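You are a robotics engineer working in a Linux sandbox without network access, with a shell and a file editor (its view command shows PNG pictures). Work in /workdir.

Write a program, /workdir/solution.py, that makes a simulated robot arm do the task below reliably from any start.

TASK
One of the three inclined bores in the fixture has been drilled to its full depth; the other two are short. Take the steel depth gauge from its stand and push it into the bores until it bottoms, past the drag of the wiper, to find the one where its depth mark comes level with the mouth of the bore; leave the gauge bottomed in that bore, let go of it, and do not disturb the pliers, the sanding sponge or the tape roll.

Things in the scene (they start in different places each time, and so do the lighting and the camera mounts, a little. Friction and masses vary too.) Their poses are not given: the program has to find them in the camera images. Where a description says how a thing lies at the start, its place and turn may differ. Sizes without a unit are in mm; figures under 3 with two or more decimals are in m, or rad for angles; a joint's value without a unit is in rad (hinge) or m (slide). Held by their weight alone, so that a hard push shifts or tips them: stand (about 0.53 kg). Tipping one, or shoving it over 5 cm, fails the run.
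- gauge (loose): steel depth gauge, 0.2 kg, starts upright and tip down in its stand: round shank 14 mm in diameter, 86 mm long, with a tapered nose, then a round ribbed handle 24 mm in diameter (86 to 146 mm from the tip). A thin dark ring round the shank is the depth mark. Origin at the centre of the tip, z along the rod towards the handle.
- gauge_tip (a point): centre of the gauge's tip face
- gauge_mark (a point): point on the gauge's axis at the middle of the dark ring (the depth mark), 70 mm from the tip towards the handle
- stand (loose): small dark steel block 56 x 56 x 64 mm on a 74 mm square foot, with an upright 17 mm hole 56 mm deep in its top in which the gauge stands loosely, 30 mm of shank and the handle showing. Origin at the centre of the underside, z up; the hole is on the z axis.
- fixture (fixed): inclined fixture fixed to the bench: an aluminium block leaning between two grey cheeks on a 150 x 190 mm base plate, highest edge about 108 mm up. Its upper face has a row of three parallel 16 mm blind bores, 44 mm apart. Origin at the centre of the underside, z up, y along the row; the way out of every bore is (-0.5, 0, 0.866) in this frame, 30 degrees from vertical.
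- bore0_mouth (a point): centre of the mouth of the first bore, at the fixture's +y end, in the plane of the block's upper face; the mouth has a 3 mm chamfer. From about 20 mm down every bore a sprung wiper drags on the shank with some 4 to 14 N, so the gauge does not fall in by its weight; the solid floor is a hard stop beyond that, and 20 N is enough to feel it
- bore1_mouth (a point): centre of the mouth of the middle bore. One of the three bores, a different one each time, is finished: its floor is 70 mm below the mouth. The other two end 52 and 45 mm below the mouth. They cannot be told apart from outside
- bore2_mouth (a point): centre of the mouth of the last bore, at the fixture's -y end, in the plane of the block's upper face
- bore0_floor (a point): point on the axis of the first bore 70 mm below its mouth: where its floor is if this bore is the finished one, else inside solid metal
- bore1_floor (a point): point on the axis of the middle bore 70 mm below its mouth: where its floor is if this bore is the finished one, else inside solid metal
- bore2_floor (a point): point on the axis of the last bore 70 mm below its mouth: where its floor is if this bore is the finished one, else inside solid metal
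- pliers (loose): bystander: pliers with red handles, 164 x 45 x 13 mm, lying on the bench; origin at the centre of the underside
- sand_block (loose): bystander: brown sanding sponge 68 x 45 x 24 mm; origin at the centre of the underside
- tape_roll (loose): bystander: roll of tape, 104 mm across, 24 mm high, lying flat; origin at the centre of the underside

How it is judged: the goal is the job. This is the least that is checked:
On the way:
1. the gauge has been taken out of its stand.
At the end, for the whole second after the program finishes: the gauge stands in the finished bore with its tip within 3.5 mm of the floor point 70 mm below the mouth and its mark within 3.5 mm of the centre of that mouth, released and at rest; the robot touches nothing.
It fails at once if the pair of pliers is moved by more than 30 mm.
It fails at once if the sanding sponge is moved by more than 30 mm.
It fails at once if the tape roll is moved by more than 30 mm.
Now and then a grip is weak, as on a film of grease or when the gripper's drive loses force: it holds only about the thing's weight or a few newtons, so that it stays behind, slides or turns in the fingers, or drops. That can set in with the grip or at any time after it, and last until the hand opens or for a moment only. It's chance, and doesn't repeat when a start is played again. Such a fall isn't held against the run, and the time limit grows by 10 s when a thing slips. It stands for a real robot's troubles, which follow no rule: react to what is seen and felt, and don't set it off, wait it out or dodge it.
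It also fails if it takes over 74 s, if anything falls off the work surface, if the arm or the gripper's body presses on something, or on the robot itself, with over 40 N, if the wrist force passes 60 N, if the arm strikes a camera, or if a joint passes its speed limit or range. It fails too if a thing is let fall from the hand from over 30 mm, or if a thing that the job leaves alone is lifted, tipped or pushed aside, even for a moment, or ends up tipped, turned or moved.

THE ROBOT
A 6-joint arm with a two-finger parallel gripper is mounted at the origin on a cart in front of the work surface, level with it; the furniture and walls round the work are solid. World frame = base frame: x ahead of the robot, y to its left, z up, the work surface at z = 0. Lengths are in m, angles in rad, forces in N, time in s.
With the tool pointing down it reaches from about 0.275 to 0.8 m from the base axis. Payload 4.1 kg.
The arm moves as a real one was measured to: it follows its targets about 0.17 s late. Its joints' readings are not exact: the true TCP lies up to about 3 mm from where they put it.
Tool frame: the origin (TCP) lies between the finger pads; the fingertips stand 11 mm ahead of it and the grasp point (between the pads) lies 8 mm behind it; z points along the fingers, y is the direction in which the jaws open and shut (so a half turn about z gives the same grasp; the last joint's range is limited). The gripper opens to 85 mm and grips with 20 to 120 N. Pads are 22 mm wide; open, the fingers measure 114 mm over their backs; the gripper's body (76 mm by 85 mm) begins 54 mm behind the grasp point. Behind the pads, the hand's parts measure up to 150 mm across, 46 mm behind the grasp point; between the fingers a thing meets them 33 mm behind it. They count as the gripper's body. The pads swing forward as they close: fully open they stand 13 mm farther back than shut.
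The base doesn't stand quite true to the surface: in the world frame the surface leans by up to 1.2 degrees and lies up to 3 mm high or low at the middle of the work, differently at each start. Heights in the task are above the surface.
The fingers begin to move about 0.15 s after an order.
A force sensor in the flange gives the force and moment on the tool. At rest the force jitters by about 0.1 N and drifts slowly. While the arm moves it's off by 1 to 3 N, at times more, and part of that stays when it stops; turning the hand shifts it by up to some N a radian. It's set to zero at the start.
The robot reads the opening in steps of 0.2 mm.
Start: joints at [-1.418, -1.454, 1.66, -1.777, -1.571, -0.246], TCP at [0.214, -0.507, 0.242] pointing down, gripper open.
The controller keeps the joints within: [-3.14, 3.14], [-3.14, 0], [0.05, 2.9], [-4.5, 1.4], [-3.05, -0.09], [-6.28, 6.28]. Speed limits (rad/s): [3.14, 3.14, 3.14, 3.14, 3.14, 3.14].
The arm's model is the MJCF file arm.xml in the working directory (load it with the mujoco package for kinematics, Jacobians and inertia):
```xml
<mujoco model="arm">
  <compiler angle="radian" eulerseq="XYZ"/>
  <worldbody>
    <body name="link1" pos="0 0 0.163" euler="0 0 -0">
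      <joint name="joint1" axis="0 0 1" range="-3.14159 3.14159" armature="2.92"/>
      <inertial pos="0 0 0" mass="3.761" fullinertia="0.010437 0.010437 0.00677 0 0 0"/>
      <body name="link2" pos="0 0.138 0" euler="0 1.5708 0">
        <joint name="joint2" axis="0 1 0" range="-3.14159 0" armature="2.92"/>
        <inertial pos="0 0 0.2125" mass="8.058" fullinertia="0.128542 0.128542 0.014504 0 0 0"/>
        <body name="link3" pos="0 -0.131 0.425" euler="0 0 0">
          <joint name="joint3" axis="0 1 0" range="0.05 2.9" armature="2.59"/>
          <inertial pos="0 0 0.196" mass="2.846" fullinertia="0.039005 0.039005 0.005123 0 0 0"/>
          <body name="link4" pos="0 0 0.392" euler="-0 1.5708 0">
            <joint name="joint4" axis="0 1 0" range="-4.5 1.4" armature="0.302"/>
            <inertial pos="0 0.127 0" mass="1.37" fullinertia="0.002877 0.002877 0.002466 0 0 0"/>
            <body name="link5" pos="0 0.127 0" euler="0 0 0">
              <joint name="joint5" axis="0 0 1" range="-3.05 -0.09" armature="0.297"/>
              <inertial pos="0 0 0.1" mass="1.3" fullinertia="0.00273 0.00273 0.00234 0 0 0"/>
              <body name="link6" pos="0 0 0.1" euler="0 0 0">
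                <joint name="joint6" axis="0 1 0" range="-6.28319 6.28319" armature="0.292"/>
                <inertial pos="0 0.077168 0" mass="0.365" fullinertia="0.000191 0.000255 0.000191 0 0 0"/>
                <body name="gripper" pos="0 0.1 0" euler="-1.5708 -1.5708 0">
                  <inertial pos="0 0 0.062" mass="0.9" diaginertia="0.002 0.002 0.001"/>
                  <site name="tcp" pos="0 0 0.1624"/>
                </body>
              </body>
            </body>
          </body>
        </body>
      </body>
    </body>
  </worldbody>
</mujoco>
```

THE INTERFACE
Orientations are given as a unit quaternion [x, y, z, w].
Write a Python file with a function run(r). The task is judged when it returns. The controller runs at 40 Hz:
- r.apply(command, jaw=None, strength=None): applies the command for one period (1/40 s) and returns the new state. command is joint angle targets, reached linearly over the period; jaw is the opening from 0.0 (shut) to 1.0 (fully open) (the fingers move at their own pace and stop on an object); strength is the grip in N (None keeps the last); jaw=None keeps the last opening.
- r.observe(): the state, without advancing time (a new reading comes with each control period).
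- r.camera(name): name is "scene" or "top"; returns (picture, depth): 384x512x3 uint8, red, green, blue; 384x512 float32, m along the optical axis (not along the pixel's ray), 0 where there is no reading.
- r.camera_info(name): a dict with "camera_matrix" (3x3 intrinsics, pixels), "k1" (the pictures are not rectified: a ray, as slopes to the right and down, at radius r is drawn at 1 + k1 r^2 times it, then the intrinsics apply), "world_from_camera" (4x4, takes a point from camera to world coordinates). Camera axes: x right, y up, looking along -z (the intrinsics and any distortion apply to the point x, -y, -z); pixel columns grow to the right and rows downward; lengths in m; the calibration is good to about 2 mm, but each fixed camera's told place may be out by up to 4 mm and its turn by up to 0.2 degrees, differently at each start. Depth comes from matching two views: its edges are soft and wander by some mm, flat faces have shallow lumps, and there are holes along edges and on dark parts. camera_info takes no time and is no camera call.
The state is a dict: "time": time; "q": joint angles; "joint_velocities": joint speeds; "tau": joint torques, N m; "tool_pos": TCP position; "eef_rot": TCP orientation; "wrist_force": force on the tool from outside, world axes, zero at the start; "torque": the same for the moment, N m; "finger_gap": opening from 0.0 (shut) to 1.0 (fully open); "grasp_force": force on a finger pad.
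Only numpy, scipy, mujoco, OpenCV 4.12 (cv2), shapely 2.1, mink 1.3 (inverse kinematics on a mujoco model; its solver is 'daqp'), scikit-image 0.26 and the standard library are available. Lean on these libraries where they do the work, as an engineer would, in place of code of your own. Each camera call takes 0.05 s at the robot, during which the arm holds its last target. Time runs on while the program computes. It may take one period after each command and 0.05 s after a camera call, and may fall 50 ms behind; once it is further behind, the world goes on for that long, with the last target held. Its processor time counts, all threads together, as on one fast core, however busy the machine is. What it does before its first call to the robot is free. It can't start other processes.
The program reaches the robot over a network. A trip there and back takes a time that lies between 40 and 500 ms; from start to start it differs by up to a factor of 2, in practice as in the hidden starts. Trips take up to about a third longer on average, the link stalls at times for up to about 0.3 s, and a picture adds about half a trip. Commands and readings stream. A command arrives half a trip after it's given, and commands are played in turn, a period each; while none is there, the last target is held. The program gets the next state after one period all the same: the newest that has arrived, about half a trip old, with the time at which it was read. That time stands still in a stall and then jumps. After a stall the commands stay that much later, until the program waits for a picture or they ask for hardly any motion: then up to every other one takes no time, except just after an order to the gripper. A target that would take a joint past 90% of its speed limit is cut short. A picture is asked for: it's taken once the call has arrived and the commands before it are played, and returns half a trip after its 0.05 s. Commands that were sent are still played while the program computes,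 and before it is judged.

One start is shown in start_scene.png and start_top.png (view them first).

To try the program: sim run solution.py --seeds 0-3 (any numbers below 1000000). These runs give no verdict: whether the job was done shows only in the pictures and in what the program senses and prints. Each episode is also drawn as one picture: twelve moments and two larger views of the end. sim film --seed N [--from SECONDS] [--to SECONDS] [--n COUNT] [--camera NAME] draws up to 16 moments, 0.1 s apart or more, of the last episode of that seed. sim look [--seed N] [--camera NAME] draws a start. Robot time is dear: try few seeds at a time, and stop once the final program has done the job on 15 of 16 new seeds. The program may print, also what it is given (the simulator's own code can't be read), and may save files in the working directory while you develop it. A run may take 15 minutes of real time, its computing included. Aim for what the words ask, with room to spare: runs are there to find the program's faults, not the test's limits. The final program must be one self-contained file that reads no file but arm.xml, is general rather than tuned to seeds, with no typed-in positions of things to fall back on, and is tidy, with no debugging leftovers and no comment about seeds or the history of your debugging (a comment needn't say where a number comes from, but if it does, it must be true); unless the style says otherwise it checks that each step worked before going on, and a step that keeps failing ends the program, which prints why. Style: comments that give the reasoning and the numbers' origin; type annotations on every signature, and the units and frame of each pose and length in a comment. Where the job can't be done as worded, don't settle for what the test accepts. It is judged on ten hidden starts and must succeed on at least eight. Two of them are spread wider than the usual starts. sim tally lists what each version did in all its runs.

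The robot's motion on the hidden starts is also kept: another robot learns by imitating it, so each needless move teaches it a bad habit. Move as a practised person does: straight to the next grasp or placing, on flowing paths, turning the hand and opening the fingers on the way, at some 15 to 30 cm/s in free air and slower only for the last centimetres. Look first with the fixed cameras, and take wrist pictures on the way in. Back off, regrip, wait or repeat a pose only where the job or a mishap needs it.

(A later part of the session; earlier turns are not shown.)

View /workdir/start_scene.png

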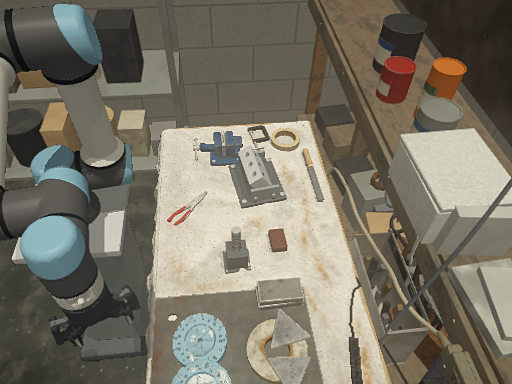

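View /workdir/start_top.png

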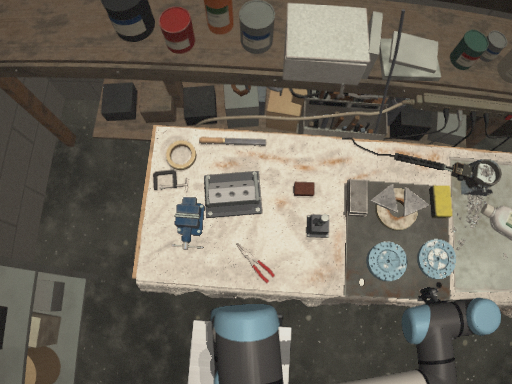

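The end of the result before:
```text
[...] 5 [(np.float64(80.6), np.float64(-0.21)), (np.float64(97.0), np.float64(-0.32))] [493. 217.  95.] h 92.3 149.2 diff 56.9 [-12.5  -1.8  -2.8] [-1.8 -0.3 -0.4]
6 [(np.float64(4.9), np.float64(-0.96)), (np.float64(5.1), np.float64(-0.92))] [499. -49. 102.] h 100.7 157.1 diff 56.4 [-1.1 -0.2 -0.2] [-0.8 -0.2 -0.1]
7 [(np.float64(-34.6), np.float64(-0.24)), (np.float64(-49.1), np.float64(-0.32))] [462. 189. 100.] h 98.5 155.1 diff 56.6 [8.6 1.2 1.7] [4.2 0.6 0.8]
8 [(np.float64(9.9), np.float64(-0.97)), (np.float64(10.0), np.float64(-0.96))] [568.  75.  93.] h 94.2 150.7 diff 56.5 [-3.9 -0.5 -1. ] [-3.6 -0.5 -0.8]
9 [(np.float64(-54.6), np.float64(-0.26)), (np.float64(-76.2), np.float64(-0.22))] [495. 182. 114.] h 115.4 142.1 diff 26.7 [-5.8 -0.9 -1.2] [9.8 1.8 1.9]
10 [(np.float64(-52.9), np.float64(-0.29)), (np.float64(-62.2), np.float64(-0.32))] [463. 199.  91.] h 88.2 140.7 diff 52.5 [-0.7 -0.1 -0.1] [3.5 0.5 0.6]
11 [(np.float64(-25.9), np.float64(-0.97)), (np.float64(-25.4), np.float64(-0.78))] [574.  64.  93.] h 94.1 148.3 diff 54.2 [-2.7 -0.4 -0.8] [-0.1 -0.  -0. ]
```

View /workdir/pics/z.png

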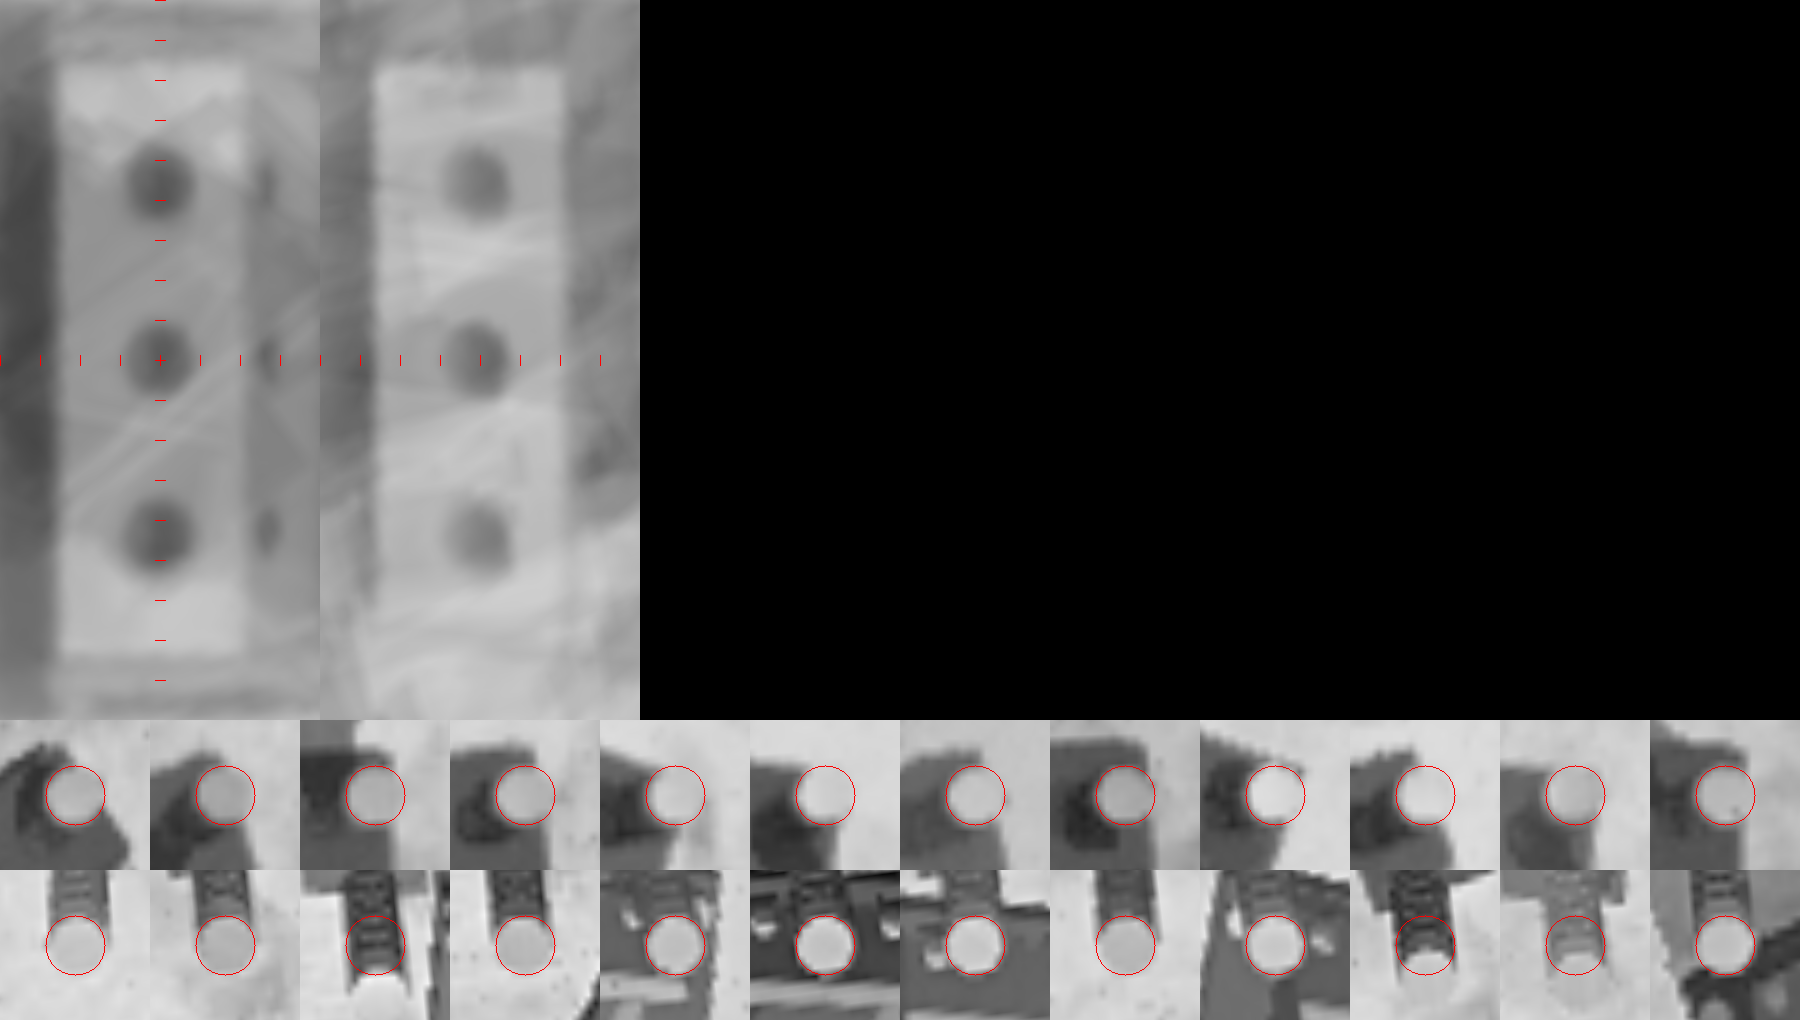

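```bash
cd /workdir; cat > part_a.py <<'E'
"""Find the finished bore with the depth gauge and leave the gauge bottomed in it.

Units: m, rad, N and s throughout, unless a comment says px. Frames:
  world    the robot's base frame.
  fixture  origin at the middle bore's mouth, z normal to the bench, y along the row.
  tool     origin at the TCP, z along the fingers, y the way the jaws move.
"""
from __future__ import annotations

from collections.abc import Callable, Sequence
from dataclasses import dataclass
from typing import Any

import cv2
import mink
import mujoco
import numpy as np
from scipy import ndimage, optimize
from scipy.spatial.transform import Rotation

Array = np.ndarray
X, Y, Z = np.eye(3)

# Gauge, lengths along its axis from the tip (task sheet).
GAUGE_LENGTH = 0.146
SHANK_LENGTH = 0.086
SHANK_RADIUS = 0.007
HANDLE_RADIUS = 0.012
# Stand, heights above the bench (task sheet: 64 mm tall, hole 56 mm deep).
STAND_HEIGHT = 0.064
STAND_FLOOR = 0.008
# Fixture (task sheet); directions in the fixture frame.
BORE_PITCH = 0.044
BORE_OUT = np.array([-0.5, 0.0, np.sqrt(0.75)])
FACE_UP = np.cross(Y, BORE_OUT)  # up the slope of the drilled face
SHORT_DEPTHS = (0.045, 0.052)
FULL_DEPTH = 0.070
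# Measured in pictures rectified onto the drilled face: it runs from 26 mm below
# the row to 22 mm above it, which with the 108 mm ridge puts the mouths 97 mm up.
FACE_SPAN = (-0.026, 0.022)
FACE_HALF_LENGTH = 0.074
MOUTH_HEIGHT = 0.097

REACH = (0.275, 0.80)  # from the base axis, tool pointing down (task sheet)
CELL = 0.004  # side of a height-map cell, a little over a pixel's footprint
MAP_ORIGIN = np.array([0.2, -REACH[1]])  # world x, y of cell (0, 0)
MAP_SHAPE = (175, 400)  # cells in x and y: all the bench within reach


class Failure(Exception):
    """A step that cannot be completed; the message says why."""


def unit(v: Array) -> Array:
    return v / np.linalg.norm(v)


# ---------------------------------------------------------------- perception


@dataclass
class Bench:
    """The work surface z = slope . (x, y) + offset, in the world frame."""

    slope: Array
    offset: float

    @property
    def normal(self) -> Array:
        return unit(np.append(-self.slope, 1.0))

    def height(self, points: Array) -> Array:
        """Heights of world points above the surface."""
        return points[..., 2] - points[..., :2] @ self.slope - self.offset

    def point(self, xy: Array, height: float) -> Array:
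        """World points at world x, y and a height above the surface."""
        z = xy @ self.slope + self.offset + height
        return np.concatenate([xy, np.asarray(z)[..., None]], axis=-1)

    def frame(self, yaw: float) -> Array:
        """World-from-body rotation matrix of a thing standing on the surface."""
        y = unit(np.cross(self.normal, [np.cos(yaw), np.sin(yaw), 0.0]))
        return np.column_stack([np.cross(y, self.normal), y, self.normal])


class View:
    """One picture from a fixed camera, with its calibration."""

    def __init__(self, picture: Array, depth: Array, info: dict[str, Any]) -> None:
        self.grey = picture.astype(np.float32).mean(axis=2)
        self.depth = depth
        self.matrix = np.asarray(info["camera_matrix"])
        self.k1 = float(info["k1"])
        pose = np.asarray(info["world_from_camera"])
        self.origin = pose[:3, 3]  # world
        self.axes = pose[:3, :3] * [1, -1, -1]  # world directions right, down, ahead

    def project(self, points: Array) -> Array:
        """Pixels (column, row) of world points."""
        local = (points - self.origin) @ self.axes
        slopes = local[..., :2] / local[..., 2:]
        slopes = slopes * (1 + self.k1 * (slopes**2).sum(axis=-1, keepdims=True))
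        return slopes * self.matrix.diagonal()[:2] + self.matrix[:2, 2]

    def sample(self, points: Array) -> Array:
        """Grey levels at which world points are drawn."""
        rows_columns = np.moveaxis(self.project(points)[..., ::-1], -1, 0)
        return ndimage.map_coordinates(self.grey, rows_columns, order=1, mode="nearest")

    def cloud(self) -> Array:
        """World points of the depth readings that lie within the arm's reach."""
        rows, columns = np.nonzero(self.depth)
        pixels = np.column_stack([columns, rows]).astype(np.float32)[:, None]
        slopes = cv2.undistortPoints(pixels, self.matrix, np.array([self.k1, 0, 0, 0]))[:, 0]
        rays = np.column_stack([slopes, np.ones(len(slopes))])
        points = (rays * self.depth[rows, columns, None]) @ self.axes.T + self.origin
        radius = np.hypot(points[:, 0], points[:, 1])
        return points[(points[:, 0] > REACH[0]) & (radius < REACH[1] + 0.05)]


def fit_bench(cloud: Array) -> Bench:
    """The plane through the points near z = 0, trimmed of what lies on it."""
    points = cloud[np.abs(cloud[:, 2]) < 0.03][::3]
    design = np.column_stack([points[:, :2], np.ones(len(points))])
    keep = np.ones(len(points), bool)
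    for _ in range(8):
        plane = np.linalg.lstsq(design[keep], points[keep, 2], rcond=None)[0]
        error = points[:, 2] - design @ plane
        keep = np.abs(error) < 2.5 * error[keep].std()
    return Bench(plane[:2], plane[2])


def height_map(clouds: Sequence[Array], benches: Sequence[Bench]) -> Array:
    """Greatest height in each cell, NaN where nothing was seen.

    Each camera's depth is biased by up to a centimetre, so its heights are
    taken from the bench as that same camera sees it.
    """
    heights = np.full(MAP_SHAPE, np.nan, np.float32)
    for cloud, bench in zip(clouds, benches):
        cells = np.rint((cloud[:, :2] - MAP_ORIGIN) / CELL).astype(int)
        inside = ((cells >= 0) & (cells < MAP_SHAPE)).all(axis=1)
        np.fmax.at(heights, tuple(cells[inside].T), bench.height(cloud[inside]))
    return heights


def match_shape(heights: Array, shape: Array, yaws: Array, above: float) -> Array:
    """World (x, y, yaw) at which body points (x, y, height) best fit the map.

    The body's origin is sought among the cells higher than `above`. Errors are
    capped at 25 mm so that soft edges and neighbours do not outweigh the rest.
    """
    cells = np.argwhere(heights > above)
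    cells = cells[heights[tuple(cells.T)] < shape[:, 2].max() + 0.03]
    if not len(cells):
        raise Failure("nothing of the right height stands on the bench")
    best_cost, best = np.inf, np.zeros(3)
    for yaw in yaws:
        turned = Rotation.from_euler("z", yaw).apply(shape)[:, :2]
        at = np.clip(cells[:, None] + np.rint(turned / CELL).astype(int), 0, np.array(MAP_SHAPE) - 1)
        error = np.minimum(np.abs(heights[at[..., 0], at[..., 1]] - shape[:, 2]), 0.025)
        cost = np.nan_to_num(error, nan=0.015).mean(axis=1)
        if cost.min() < best_cost:
            best_cost, best = cost.min(), np.append(MAP_ORIGIN + cells[cost.argmin()] * CELL, yaw)
    return best


def grid(*axes: Sequence[float] | Array) -> Array:
    """All combinations of the axes' values, one to a row."""
    return np.stack(np.meshgrid(*axes, indexing="ij"), axis=-1).reshape(-1, len(axes))


def climb(score: Callable[[Array], Array], start: Array, step: Array, count: int) -> tuple[Array, float]:
    """Best parameters and score on a grid of +-count steps, then on finer ones."""
    for _ in range(5):
        trials = start + grid(*[np.arange(-count, count + 1)] * len(start)) * step
        scores = score(trials)
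        start, step, count = trials[scores.argmax()], step / 2, 1
    return start, float(scores.max())


def fixture_shape() -> Array:
    """Points (x, y in the fixture frame, height) on the face and the base plate."""
    face = grid([-0.016, 0.0, 0.014], np.linspace(-0.064, 0.064, 7))
    face = np.column_stack([face, MOUTH_HEIGHT + face[:, 0] * np.tan(np.pi / 6)])
    back = grid([0.032], np.linspace(-0.06, 0.06, 4), [0.085])
    plate = grid([-0.045, 0.085], np.linspace(-0.06, 0.06, 4), [0.012])
    return np.vstack([face, back, plate])


def stand_shape() -> Array:
    """Points (x, y from the axis, height) on the gauge's end, the stand and round it."""
    angles = np.linspace(0, 2 * np.pi, 12, endpoint=False)
    rings = ((0.005, STAND_FLOOR + GAUGE_LENGTH), (0.023, STAND_HEIGHT), (0.058, 0.0))
    return np.array([[r * np.cos(a), r * np.sin(a), h] for r, h in rings for a in angles])


def fit_bores(view: View, bench: Bench, guess: Array) -> tuple[Array, float]:
    """World (x, y, yaw) of the middle mouth and the match's correlation.

    The pattern is three dark 16 mm discs on a plain face, whatever the light.
    """
    spots = grid(np.linspace(-0.0135, 0.0135, 10), np.linspace(-0.0585, 0.0585, 40))
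    radius = np.min([np.hypot(spots[:, 0], spots[:, 1] - k * BORE_PITCH) for k in (-1, 0, 1)], axis=0)
    spots, radius = spots[radius < 0.0155], radius[radius < 0.0155]
    pattern = np.clip((radius - 0.0065) / 0.004, 0, 1)
    pattern = unit(pattern - pattern.mean())
    local = spots[:, :1] * FACE_UP + spots[:, 1:] * Y

    def score(poses: Array) -> Array:
        yaws, which = np.unique(poses[:, 2], return_inverse=True)
        turned = np.array([local @ bench.frame(yaw).T for yaw in yaws])[which]
        grey = view.sample(turned + bench.point(poses[:, :2], MOUTH_HEIGHT)[:, None])
        grey -= grey.mean(axis=1, keepdims=True)
        return grey @ pattern / (np.linalg.norm(grey, axis=1) + 1e-6)

    return climb(score, guess, np.array([0.004, 0.004, 0.05]), 4)


def fit_gauge_end(view: View, bench: Bench, guess: Array) -> tuple[Array, float]:
    """World x, y of the standing gauge's end face, and its outline's contrast.

    The bright face can melt into the bench behind it, but it always stands out
    from the dark handle below it, and the handle's sides from their background.
    """
    top = STAND_FLOOR + GAUGE_LENGTH
    towards = view.origin - bench.point(guess, top)
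    frame = bench.frame(np.arctan2(towards[1], towards[0]))
    angles = np.linspace(-np.pi, np.pi, 24, endpoint=False)
    rim = np.column_stack([np.cos(angles), np.sin(angles), 0 * angles]) @ frame.T
    near = np.abs(angles) < np.pi / 2.5
    sides = grid([-1, 1], np.linspace(0.008, 0.05, 5))
    outward = np.vstack([rim, sides[:, :1] * frame[:, 1]])
    edge = HANDLE_RADIUS * outward
    edge[len(rim):] -= sides[:, 1:] * bench.normal

    def score(places: Array) -> Array:
        at = bench.point(places, top)[:, None] + edge
        step = view.sample(at - 0.002 * outward) - view.sample(at + 0.002 * outward)
        # Square roots keep one strong stray edge from outvoting the whole outline.
        contrast = np.sqrt(np.abs(step) + 4) - 2
        contrast[:, : len(rim)][:, near] *= 2 * np.sign(step[:, : len(rim)][:, near])
        return contrast.mean(axis=1)

    return climb(score, guess, np.array([0.0015, 0.0015]), 10)


@dataclass
class Layout:
    """Where things are, all in the world frame."""

    bench: Bench
    gauge_tip: Array  # tip of the gauge standing in its stand
    mouth: Array  # middle bore's mouth
    fixture: Array  # world-from-fixture rotation matrix
    shifts: Array  # px, per camera: where things are drawn less where they project

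    @property
    def out(self) -> Array:
        return self.fixture @ BORE_OUT


def survey(views: Sequence[View]) -> Layout:
    """Locate the fixture and the gauge: roughly by depth, then finely by colour."""
    clouds = [view.cloud() for view in views]
    benches = [fit_bench(cloud) for cloud in clouds]
    heights = height_map(clouds, benches)
    rough_fixture = match_shape(heights, fixture_shape(), np.radians(np.arange(-90, 91, 9)), 0.08)
    rough_gauge = match_shape(heights, stand_shape(), np.zeros(1), 0.12)[:2]

    # The surface passes within 3 mm of z = 0 at the middle of the work, which is
    # closer than the depth tells it; the depth gives only its lean.
    middle = (rough_fixture[:2] + rough_gauge) / 2
    slope = np.mean([bench.slope for bench in benches], axis=0)
    bench = Bench(slope, -slope @ middle)
    bores = [fit_bores(view, bench, rough_fixture) for view in views]
    ends = [fit_gauge_end(view, bench, rough_gauge) for view in views]
    if max(score for _, score in bores) < 0.7:
        raise Failure("the three bores were not found in the pictures")
    if max(score for _, score in ends) < 2.0:
        raise Failure("the gauge was not found in its stand")

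    feature_heights = (MOUTH_HEIGHT, STAND_FLOOR + GAUGE_LENGTH)
    seen = np.array([[view.project(bench.point(fit[0][:2], h)) for fit, h in zip(fits, feature_heights)]
                     for view, *fits in zip(views, bores, ends)])
    # A feature is read to about 0.3 px; a poor match of the bores counts for less.
    noise = np.array([[0.3 if score > 0.7 else 5.0, 0.3] for _, score in bores])[..., None]

    def unpack(p: Array) -> tuple[Bench, Array, Array]:
        fitted = Bench(p[:2], p[2] - p[:2] @ middle)
        points = np.array([fitted.point(xy, h) for xy, h in zip(p[3:7].reshape(2, 2), feature_heights)])
        return fitted, points, p[7:].reshape(-1, 2)

    def residuals(p: Array) -> Array:
        # Each camera's pose error (4 mm, 0.2 degrees) shifts its picture by about 1 px.
        _, points, shifts = unpack(p)
        drawn = np.array([view.project(points) + shift for view, shift in zip(views, shifts)])
        return np.concatenate([((drawn - seen) / noise).ravel(), shifts.ravel(),
                               (p[:2] - slope) / np.radians(0.3), [p[2] / 0.002]])

    start = np.concatenate([slope, [0], rough_fixture[:2], rough_gauge, np.zeros(2 * len(views))])
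    bench, (mouth, end), shifts = unpack(optimize.least_squares(residuals, start, method="lm").x)
    yaw = np.average([pose[2] for pose, _ in bores], weights=[1 / (1.02 - s) ** 2 for _, s in bores])
    return Layout(bench, end - GAUGE_LENGTH * bench.normal, mouth, bench.frame(yaw), shifts)
E
cat > tp.py <<'E'
import pickle,time,glob,sys
from part_a import *
G=[]
for s in range(12):
    d=pickle.load(open(f'data/s{s}.pkl','rb'))
    for k in (0,1):
        V=[View(*d[n][k],d[n+'_info']) for n in('top','scene')]
        t=time.process_time();L=survey(V);t=time.process_time()-t
        yaw=np.arctan2(L.fixture[1,0],L.fixture[0,0])
        print(s,'%.2f'%t,(L.mouth*1e3).round(1),(L.gauge_tip*1e3).round(1),np.degrees(yaw).round(1),np.degrees(L.bench.slope).round(2),L.shifts.round(1).ravel(),[round(fit_bores(v,L.bench,np.r_[L.mouth[:2],yaw])[1],2) for v in V],[round(fit_gauge_end(v,L.bench,L.gauge_tip[:2])[1],2) for v in V])
    row=[]
    for v,sh in zip(V,L.shifts):
      for P,r in((L.gauge_tip+.146*L.bench.normal,.012),(L.mouth,.008)):
        c=v.project(P)+sh;I=cv2.warpAffine(v.grey,np.array([[5,0,75-5*c[0]],[0,5,75-5*c[1]]]),(150,150),flags=cv2.INTER_CUBIC).clip(0,255).astype(np.uint8)
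        I=cv2.cvtColor(I,cv2.COLOR_GRAY2BGR);cv2.circle(I,(75,75),2,(0,0,255),-1);row.append(I)
    G.append(np.vstack(row))
cv2.imwrite('pics/z.png',np.hstack(G))
E
OMP_NUM_THREADS=1 python tp.py
```

View /workdir/pics/z.png

```text
0 0.19 [617.8 -89.1  97.5] [ 435.9 -232.3    8.9] -10.3 [-0.44  0.42] [ 0.5 -0.7 -0.6 -0.6] [0.95, 0.94] [7.3, 6.28]
0 0.17 [617.8 -89.1  97.6] [ 435.9 -232.4    8.9] -10.3 [-0.44  0.41] [ 0.5 -0.7 -0.6 -0.6] [0.95, 0.94] [7.3, 6.28]
1 0.16 [581.   71.9  95.1] [ 526.3 -235.     7.9] 15.3 [-1.33 -0.11] [-0.8  0.8  0.8  0.4] [0.96, 0.91] [5.77, 6.31]
1 0.17 [581.   71.9  95.1] [ 526.3 -234.9    7.8] 15.4 [-1.32 -0.09] [-0.8  0.8  0.8  0.4] [0.96, 0.9] [5.77, 6.3]
2 0.16 [609.   -1.8  98.2] [ 522.2 -168.7    7.8] 3.1 [-0.08  0.52] [ 0.2 -0.9 -0.7 -0. ] [0.96, 0.94] [6.68, 7.11]
2 0.16 [609.   -1.8  98.2] [ 522.2 -168.5    7.8] 3.1 [-0.11  0.55] [ 0.2 -0.9 -0.7 -0. ] [0.96, 0.94] [6.67, 7.1]
3 0.18 [608.7   6.8  97. ] [ 528.5 -184.8    7.3] 23.6 [ 0.79 -0.14] [-0.3 -0.1 -0.   0.3] [0.96, 0.97] [6.47, 7.43]
3 0.17 [608.8   6.8  97. ] [ 528.4 -184.8    7.3] 23.5 [ 0.79 -0.13] [-0.3 -0.  -0.   0.3] [0.96, 0.97] [6.54, 7.41]
4 0.18 [576.   -6.8  96.8] [ 627.9 -174.6    8.7] 3.7 [-1.   -0.61] [ 0.3  0.3  0.1 -0.3] [0.97, 0.94] [5.37, 7.81]
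4 0.18 [576.   -6.7  96.9] [ 627.8 -174.9    8.9] 3.7 [-0.99 -0.63] [ 0.3  0.3  0.1 -0.3] [0.97, 0.94] [5.35, 7.81]
5 0.19 [535.1 -60.9  97.3] [ 544.8 -226.1    6.1] 1.0 [-0.48  0.73] [-0.6  0.5  0.3  0.4] [0.97, 0.93] [5.81, 10.2]
5 0.16 [535.1 -60.8  97.3] [ 544.8 -226.     6.1] 1.0 [-0.46  0.74] [-0.6  0.5  0.3  0.4] [0.97, 0.93] [5.77, 10.17]
6 0.17 [499.7 -47.2  97.4] [ 510.  -227.9    8.8] 5.1 [-1.2  -0.19] [ 0.5 -0.1 -0.  -0.6] [0.95, 0.91] [6.2, 8.97]
6 0.18 [499.6 -47.1  97.5] [ 510.  -228.2    8.9] 5.0 [-1.15 -0.2 ] [ 0.6 -0.1 -0.  -0.6] [0.95, 0.91] [6.17, 8.97]
7 0.18 [605.2  48.1  98.4] [ 490.2 -118.4    7.3] 6.1 [0.23 0.56] [ 0.  -0.6 -0.4  0. ] [0.96, 0.94] [6.83, 7.19]
7 0.15 [605.2  48.1  98.4] [ 490.4 -118.4    7.2] 6.1 [0.22 0.59] [ 0.  -0.6 -0.4  0. ] [0.96, 0.94] [6.83, 7.19]
8 0.17 [567.9  74.5  95.8] [ 538.4 -116.4    8.6] 10.0 [-0.82 -0.42] [-0.1  0.7  0.6  0.1] [0.97, 0.95] [6.9, 8.45]
8 0.18 [567.8  74.7  95.9] [ 538.7 -117.1    8.9] 10.0 [-0.8 -0.5] [0.  0.6 0.6 0.1] [0.97, 0.95] [6.89, 8.47]
9 0.19 [628.5  42.8  95.2] [ 520.4 -231.8   10.7] 4.1 [-1.05 -0.52] [ 0.2 -1.2 -0.9 -0.5] [0.96, 0.92] [6.38, 7.18]
9 0.13 [628.5  42.7  95.1] [ 520.4 -231.9   10.6] 4.0 [-1.04 -0.54] [ 0.2 -1.2 -0.9 -0.5] [0.96, 0.92] [6.33, 7.16]
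10 0.19 [601.6 -10.2  97.1] [ 501.6 -244.1    9. ] -10.4 [-1.12  0.24] [ 0.3  0.1  0.3 -0.7] [0.96, 0.84] [5.44, 5.22]
10 0.15 [601.5 -10.2  97. ] [ 501.6 -244.1    9.1] -10.4 [-1.17  0.23] [ 0.3  0.   0.3 -0.6] [0.96, 0.84] [5.47, 5.23]
11 0.17 [573.7  62.1  95.2] [ 496.2 -141.6    8.4] -25.9 [-0.07 -0.58] [-0.5  0.3  0.4  0.1] [0.96, 0.78] [6.45, 8.27]
11 0.15 [573.9  62.   95.2] [ 496.2 -141.6    8.4] -25.9 [-0.09 -0.59] [-0.5  0.3  0.4  0.1] [0.96, 0.78] [6.46, 8.24]
```

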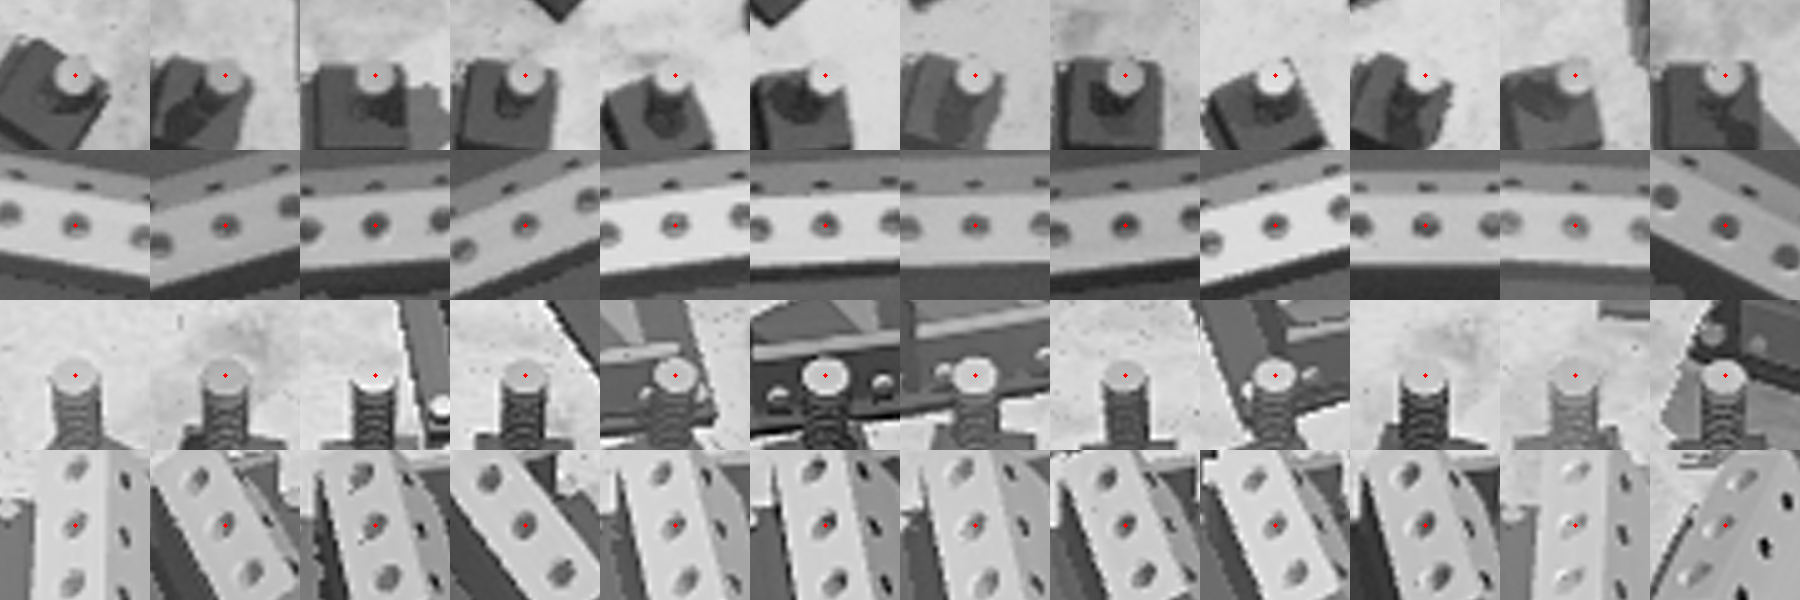

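```bash
cd /workdir; cat > part_b.py <<'E'


# -------------------------------------------------------------------- motion

PERIOD = 0.025
TRAVEL_SPEED = 0.28
ACCELERATION = 0.9
TURN_RADIUS = 0.25  # weighs a turn as travel: 1.1 rad/s at the travel speed
MAX_JOINT_STEP = 2.0 * PERIOD  # two thirds of the joints' speed limit
MAX_OPENING = 0.085


@dataclass
class Waypoint:
    """A pose to pass on a path, in the world frame."""

    position: Array
    rotation: Rotation
    blend: float = 0.0  # distance from the corner at which rounding begins
    speed: float = TRAVEL_SPEED  # limit on the leg that leads here


def plan_path(points: Sequence[Waypoint], first_speed: float, last_speed: float) -> tuple[Array, Rotation]:
    """World positions and rotations, one a period, on a path with rounded corners."""
    base = points[0].rotation
    nodes = np.array([np.append(p.position, TURN_RADIUS * (p.rotation * base.inv()).as_rotvec()) for p in points])
    legs = np.diff(nodes, axis=0)
    lengths = np.linalg.norm(legs, axis=1) + 1e-9
    blends = np.array([0.0] + [p.blend for p in points[1:-1]] + [0.0])
    room = np.minimum(1.0, lengths / (blends[:-1] + blends[1:] + 1e-9))
    t = np.linspace(0, 1, 40, endpoint=False)[:, None]
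    pieces, limits, here = [], [], nodes[0]
    for i, leg in enumerate(legs / lengths[:, None]):
        corner = nodes[i + 1]
        enter = corner - leg * blends[i + 1] * room[i]
        pieces.append(here + t * (enter - here))
        limits.append(np.full(len(t), points[i + 1].speed))
        if i + 1 < len(legs):
            here = corner + legs[i + 1] / lengths[i + 1] * blends[i + 1] * room[i + 1]
            pieces.append((1 - t) ** 2 * enter + 2 * t * (1 - t) * corner + t**2 * here)
            limits.append(np.linspace(points[i + 1].speed, points[i + 2].speed, len(t)))
    curve = np.vstack(pieces + [nodes[-1]])
    limit = np.concatenate(limits + [[points[-1].speed]])

    # Resample evenly, slow down for the bends, then bound the acceleration both ways.
    arc = np.append(0, np.cumsum(np.linalg.norm(np.diff(curve, axis=0), axis=1) + 1e-9))
    even, ds = np.linspace(0, arc[-1], int(arc[-1] / 0.001) + 4, retstep=True)
    curve = np.column_stack([np.interp(even, arc, column) for column in curve.T])
    bend = np.linalg.norm(np.gradient(np.gradient(curve, ds, axis=0), ds, axis=0), axis=1)
    squared = np.minimum(np.interp(even, arc, limit) ** 2, ACCELERATION / (bend + 1e-6))
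    squared[0], squared[-1] = first_speed**2, last_speed**2
    gain = 2 * ACCELERATION * even
    squared = np.minimum.accumulate(squared - gain) + gain
    squared = np.minimum.accumulate((squared + gain)[::-1])[::-1] - gain
    speed = np.sqrt(np.maximum(squared, 1e-10))
    times = np.append(0, np.cumsum(2 * ds / (speed[:-1] + speed[1:])))
    ticks = np.linspace(0, times[-1], int(times[-1] / PERIOD) + 2)[1:]
    poses = np.column_stack([np.interp(ticks, times, column) for column in curve.T])
    return poses[:, :3], Rotation.from_rotvec(poses[:, 3:] / TURN_RADIUS) * base


class Arm:
    """Streams Cartesian targets to the robot and keeps its newest state."""

    def __init__(self, robot: Any, model: mujoco.MjModel) -> None:
        self.robot = robot
        self.state = robot.observe()
        self.joints = mink.Configuration(model, np.array(self.state["q"]))
        self.task = mink.FrameTask("tcp", "site", position_cost=1.0, orientation_cost=0.3)
        self.position = np.array(self.state["tool_pos"])  # commanded TCP, world
        self.rotation = Rotation.from_quat(self.state["eef_rot"])  # commanded, world from tool
        self.opening = MAX_OPENING
        self.strength = 60.0

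    def step(self, position: Array | None = None, rotation: Rotation | None = None) -> None:
        """Command a world TCP pose for one period; what is left out is held."""
        self.position = self.position if position is None else position
        self.rotation = self.rotation if rotation is None else rotation
        target = mink.SE3.from_rotation_and_translation(
            mink.SO3(self.rotation.as_quat(scalar_first=True)), self.position)
        self.task.set_target(target)
        before = self.joints.q
        for _ in range(2):
            velocity = mink.solve_ik(self.joints, [self.task], 1.0, "daqp", damping=1e-6)
            self.joints.integrate_inplace(velocity, 1.0)
        change = self.joints.q - before
        parts = int(np.abs(change).max() / MAX_JOINT_STEP) + 1
        for part in range(1, parts + 1):
            self.state = self.robot.apply(before + change * part / parts,
                                          jaw=self.opening / MAX_OPENING, strength=self.strength)
E
cat > rec.py <<'E'


import pickle as _p, time as _t
class _Rec:
    def __init__(s,r): s.r=r;s.log=[];s.pics=[]
    def apply(s,c,jaw=None,strength=None):
        st=s.r.apply(c,jaw=jaw,strength=strength);s.log.append((np.array(c),jaw,st));return st
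    def observe(s): return s.r.observe()
    def camera(s,n):
        p=s.r.camera(n);s.pics.append((n,len(s.log),p,s.r.camera_info(n),s.r.observe()));return p
    def camera_info(s,n): return s.r.camera_info(n)
_run=run
def run(r):
    R=_Rec(r)
    try:
        _run(R)
        R.camera('scene');R.camera('top')
    finally:
        k=int(abs(r.camera_info('top')['world_from_camera'][0,3])*1e6)
        _p.dump((R.log,R.pics),open(f'/workdir/data/log_{k}.pkl','wb'));print('log',k)
E
cat > e1.py <<'E'

def run(r):
    model=mujoco.MjModel.from_xml_path('arm.xml')
    a=Arm(r,model)
    V=[View(*r.camera(n),r.camera_info(n)) for n in('top','scene')]
    L=survey(V);n=L.bench.normal;out=L.out;row=L.fixture[:,1];off=.112
    def rot(z): x=row;return Rotation.from_matrix(np.column_stack([-x,np.cross(z,-x),z]))
    R0=rot(-n);R1=rot(-out)
    def go(w,ls=0):
        for p,R in zip(*plan_path([Waypoint(a.position,a.rotation)]+w,0,ls)): a.step(p,R)
    def wait(t):
        for _ in range(int(t/PERIOD)):a.step()
    g=L.gauge_tip+off*n
    a.opening=.06
    go([Waypoint(g+.11*n,R0,.05),Waypoint(g,R0,speed=.12)]);wait(.4)
    a.opening=0;wait(1.2);r.camera('scene')
    m=L.mouth-BORE_PITCH*row+off*out
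    go([Waypoint(g+.14*n,R0,.06),Waypoint(m+.05*out,R1,.03),Waypoint(m+.012*out,R1)]);wait(.5);r.camera('scene');r.camera('top')
    for b in range(3):
      f0=a.state['wrist_force'].copy() if b==0 else f0
      for i in range(500):
        f=a.state['wrist_force']-f0;fa=f@out;fl=f-fa*out
        if fa>22:break
        k=np.linalg.norm(fl);fl=fl*max(0,k-2)/(k+1e-9)
        d=(m-a.position)@out
        a.step(a.position+PERIOD*(-out*(.012 if d<.04 else .006)+fl*.0003))
      wait(.6);r.camera('scene')
      if b==2:break
      p=a.position+out*((m-a.position)@out);m=p+BORE_PITCH*row
      go([Waypoint(p+.022*out,R1,.015,.06),Waypoint(m+.022*out,R1,.01),Waypoint(m+.01*out,R1)])
    a.opening=.055;wait(1);go([Waypoint(a.position+.08*out,R1)])
    _p.dump((L.mouth,out,row),open('/workdir/data/L.pkl','wb'))
E
cat part_a.py part_b.py e1.py rec.py > exp1.py; sim run exp1.py --seeds 0-0; ls pics
```

```text
seed 0: ran (54.4 s, 0.23 s of it while the program computed)
  peaks (forces smoothed over 0.04 s; joint_speed as a share of its limit): {'wrist_N': 3.86, 'joint_speed': 0.36}
  printed:
    log 257005
seed 0 drawn, picture: /workdir/pics/film_13_0.png
1 run
all_s.png
all_t.png
film_13_0.png
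z.png
```

View /workdir/pics/film_13_0.png

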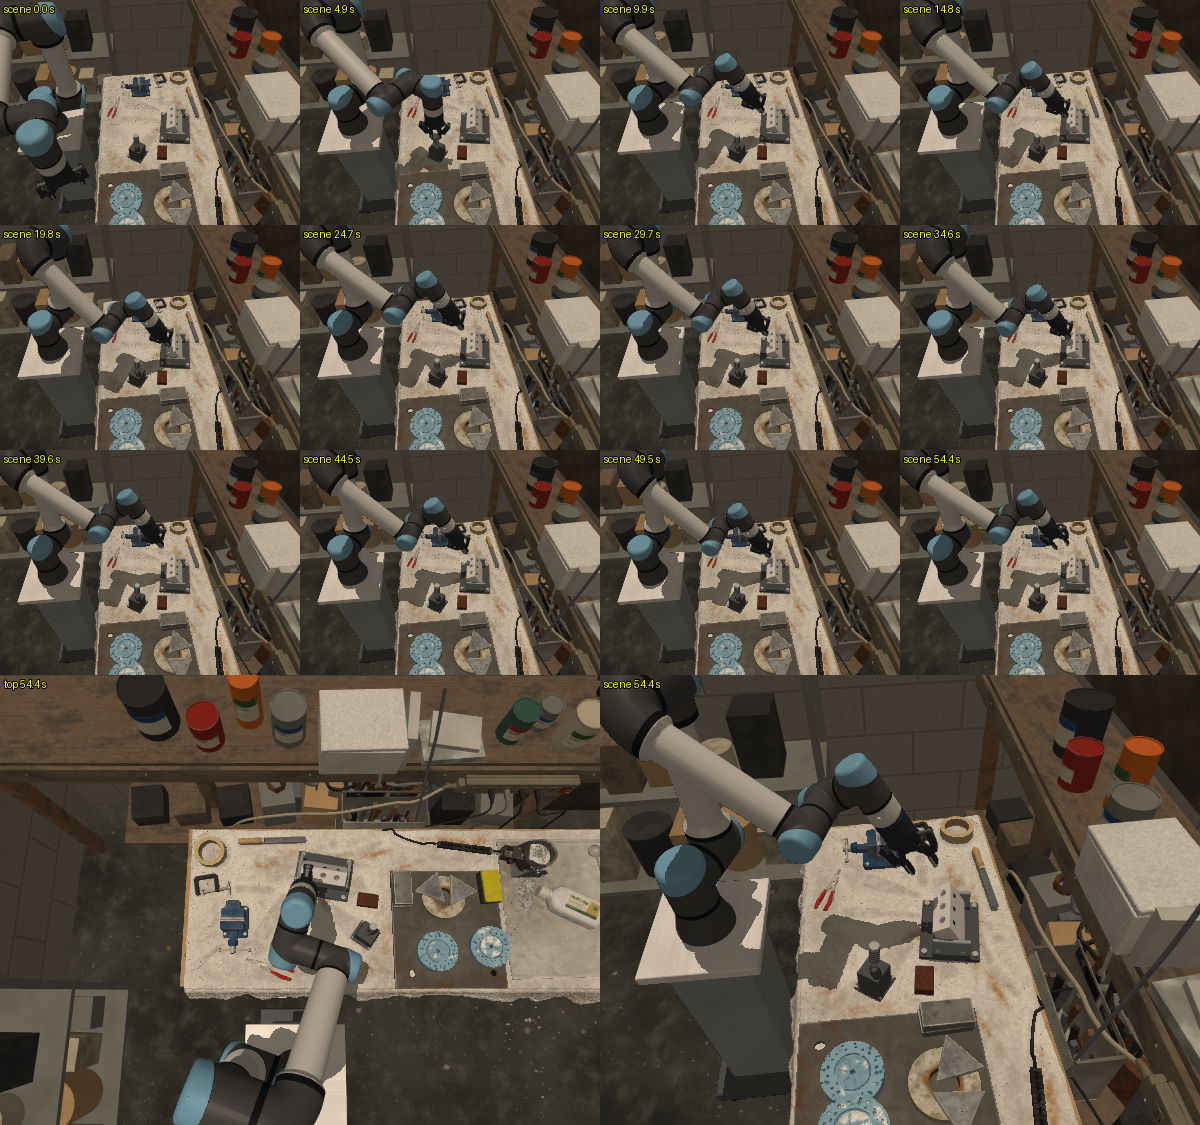

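```bash
cd /workdir; python -c "import matplotlib" ; cat > lg.py <<'E'
import pickle,sys,numpy as np
np.set_printoptions(suppress=True,linewidth=200)
log,pics=pickle.load(open(f'data/log_{sys.argv[1]}.pkl','rb'))
for i,(c,j,s) in enumerate(log):
    if float(sys.argv[2])<s['time']<float(sys.argv[3]) and i%int(sys.argv[4])==0: print(i,'%.3f'%s['time'],(s['tool_pos']*1e3).round(1),s['wrist_force'].round(1),s['torque'].round(2),round(j*85),round(s['finger_gap']*85,1),round(s['grasp_force'],1))
E
python lg.py 257005 2.5 7 3; sim film --seed 0 --from 3 --to 6 --n 8
```

```text
84 2.525 [ 437.  -234.   174.4] [ 3.3 -2.   0.2] [-0.08 -0.16 -0.01] 60 60.0 0.0
87 2.608 [ 437.1 -233.7  164.3] [ 3.9 -2.1 -0.2] [-0.07 -0.15  0.  ] 60 60.0 0.0
90 2.675 [ 437.1 -233.6  156.3] [ 3.9 -1.5 -0.2] [-0.07 -0.15  0.  ] 60 60.0 0.0
93 2.758 [ 437.1 -233.5  146.3] [ 4.3 -1.2 -0.5] [-0.07 -0.14 -0.  ] 60 60.0 0.0
96 2.825 [ 437.  -233.4  138.4] [ 3.6 -1.7  0.1] [-0.08 -0.15  0.01] 60 60.0 0.0
99 2.900 [ 436.9 -233.3  130.5] [ 4.2 -2.2 -0.4] [-0.08 -0.16 -0.01] 60 60.0 0.0
102 2.983 [ 436.7 -233.2  125. ] [ 3.8 -1.9 -0.3] [-0.06 -0.15 -0.  ] 60 60.0 0.0
105 3.058 [ 436.7 -233.2  122.7] [ 4.2 -1.8 -0.4] [-0.07 -0.16  0.  ] 60 60.0 0.0
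108 3.133 [ 436.7 -233.1  121.7] [ 3.9 -1.9 -0.5] [-0.07 -0.14 -0.01] 60 60.0 0.0
111 3.208 [ 436.7 -233.2  121.2] [ 3.9 -2.1 -0.3] [-0.09 -0.16 -0.01] 0 60.0 0.0
114 3.283 [ 436.8 -233.2  121.1] [ 3.8 -2.   0.1] [-0.09 -0.15 -0.01] 0 60.0 0.0
117 3.358 [ 436.8 -233.2  121. ] [ 3.8 -2.  -0.1] [-0.07 -0.16 -0.01] 0 60.0 0.0
120 3.433 [ 436.8 -233.2  120.9] [ 3.9 -2.  -0.2] [-0.07 -0.17  0.  ] 0 56.5 0.0
123 3.500 [ 436.8 -233.2  120.9] [ 3.9 -1.8 -0. ] [-0.08 -0.15  0.01] 0 46.9 0.0
126 3.583 [ 436.8 -233.2  120.9] [ 3.9 -2.1  0. ] [-0.07 -0.15 -0.01] 0 34.4 0.0
129 3.658 [ 436.8 -233.2  121. ] [ 9.9 -1.9  3.7] [-0.14 -1.81 -0.02] 0 23.2 21.6
132 3.733 [ 436.9 -233.3  121.1] [ 4.3 -1.7  2.6] [-0.03 -0.28  0.  ] 0 22.6 58.3
135 3.800 [ 436.9 -233.3  121.1] [ 4.2 -1.7  2.6] [-0.03 -0.29  0.  ] 0 22.6 58.3
138 3.875 [ 437.  -233.3  121.1] [ 5.5 -2.3 -0.3] [-0.18 -0.71  0.  ] 0 22.8 45.6
141 3.950 [ 436.9 -233.2  121. ] [ 5.3 -2.1 -0.1] [-0.21 -0.7   0.  ] 0 23.4 20.6
144 4.033 [ 436.9 -233.2  121. ] [ 5.1 -2.1  0. ] [-0.2  -0.69 -0.01] 0 23.4 19.6
147 4.100 [ 436.9 -233.2  121. ] [ 5.2 -2.3 -0. ] [-0.2  -0.69 -0.01] 0 23.4 19.5
150 4.183 [ 436.9 -233.2  121. ] [ 5.2 -2.2 -0.2] [-0.2  -0.7  -0.01] 0 23.4 19.5
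153 4.258 [ 436.9 -233.2  121. ] [ 5.5 -2.2 -0.1] [-0.2  -0.68  0.01] 0 23.4 19.5
156 4.333 [ 436.9 -233.2  121. ] [ 5.2 -2.2 -0. ] [-0.19 -0.7   0.01] 0 23.4 19.5
159 4.550 [ 436.9 -233.2  121. ] [ 5.3 -2.   0.1] [-0.2 -0.7  0. ] 0 23.4 19.5
162 4.625 [ 436.9 -233.2  121.1] [ 5.4 -2.4 -1.3] [-0.23 -0.78 -0.  ] 0 23.4 19.5
165 4.700 [ 436.8 -233.1  121.7] [ 5.1 -2.1 -2.5] [-0.18 -0.71  0.01] 0 23.4 19.5
168 4.767 [ 436.8 -233.1  124.2] [ 4.8 -2.6 -3.2] [-0.18 -0.7   0.01] 0 23.4 19.4
171 4.850 [ 436.8 -233.1  131.4] [ 5.2 -2.7 -3.4] [-0.16 -0.63  0.  ] 0 23.4 18.4
174 4.925 [ 436.9 -233.3  142. ] [ 4.5 -1.7 -2.5] [-0.1  -0.37 -0.01] 0 23.4 13.3
177 4.992 [ 437.1 -233.5  155.4] [ 4.7 -1.9 -1.9] [-0.08 -0.18 -0.  ] 0 23.2 9.6
180 5.075 [ 437.6 -233.9  175.6] [ 3.7 -2.7 -1.4] [-0.1  -0.14 -0.01] 0 15.8 0.0
183 5.142 [ 438.1 -234.   192.8] [ 2.4 -2.9 -1.9] [-0.12 -0.13 -0.01] 0 5.0 0.0
186 5.225 [ 439.5 -232.7  213. ] [ 4.6 -3.   0.3] [-0.12 -0.13  0.01] 0 0.0 0.0
189 5.300 [ 441.9 -229.9  228.1] [ 4.3 -2.5 -0. ] [-0.11 -0.11 -0.  ] 0 0.0 0.0
192 5.375 [ 445.7 -225.2  239.5] [ 3.6 -2.2  0.8] [-0.13 -0.06 -0.02] 0 0.0 0.0
195 5.442 [ 450.5 -219.3  246.5] [ 3.2 -2.6  1.2] [-0.12 -0.01 -0.  ] 0 0.0 0.0
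198 5.525 [ 458.5 -209.7  251. ] [ 3.5 -2.9  1.9] [-0.1   0.03 -0.01] 0 0.0 0.0
201 5.600 [ 467.  -199.3  251.6] [ 3.4 -2.   1.4] [-0.03  0.12 -0.01] 0 0.0 0.0
204 5.667 [ 475.3 -189.3  250.6] [ 4.6 -2.1  1.8] [-0.04  0.17 -0.02] 0 0.0 0.0
207 5.750 [ 486.1 -176.3  248.6] [ 3.9 -2.6  1.5] [ 0.01  0.27 -0.02] 0 0.0 0.0
210 5.808 [ 493.7 -167.   246.9] [ 4.1 -2.   1.6] [ 0.03  0.34 -0.  ] 0 0.0 0.0
213 5.900 [ 505.6 -152.5  244.1] [ 3.4 -3.   2.3] [ 0.06  0.43 -0.01] 0 0.0 0.0
216 5.958 [ 512.6 -144.   242.2] [ 4.  -1.5  2.3] [0.1  0.48 0.  ] 0 0.0 0.0
219 6.042 [ 521.8 -134.2  238.2] [ 3.8 -1.7  2.7] [0.13 0.57 0.02] 0 0.0 0.0
222 6.125 [ 530.5 -127.5  231.5] [ 3.2 -1.2  2.5] [0.13 0.59 0.03] 0 0.0 0.0
225 6.200 [ 537.6 -124.2  223.3] [ 3.7 -1.5  2.3] [0.13 0.62 0.03] 0 0.0 0.0
228 6.267 [ 542.5 -123.   216.2] [ 3.2 -2.1  1.5] [0.1  0.64 0.  ] 0 0.0 0.0
231 6.350 [ 546.5 -122.4  210.1] [ 3.8 -1.8  2. ] [0.1  0.65 0.  ] 0 0.0 0.0
234 6.425 [ 548.3 -122.2  207.2] [ 3.2 -1.9  1.6] [0.09 0.65 0.  ] 0 0.0 0.0
237 6.492 [ 549.1 -122.2  206.2] [ 3.4 -1.8  2. ] [0.09 0.64 0.  ] 0 0.0 0.0
240 6.575 [ 549.5 -122.2  205.6] [ 3.3 -1.9  2.1] [ 0.08  0.64 -0.01] 0 0.0 0.0
243 6.650 [ 549.7 -122.1  205.4] [ 3.4 -1.9  2.1] [ 0.08  0.65 -0.  ] 0 0.0 0.0
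picture: /workdir/pics/part_0_0.png
Traceback (most recent call last):
  File "<string>", line 1, in <module>
    import matplotlib
ModuleNotFoundError: No module named 'matplotlib'
```

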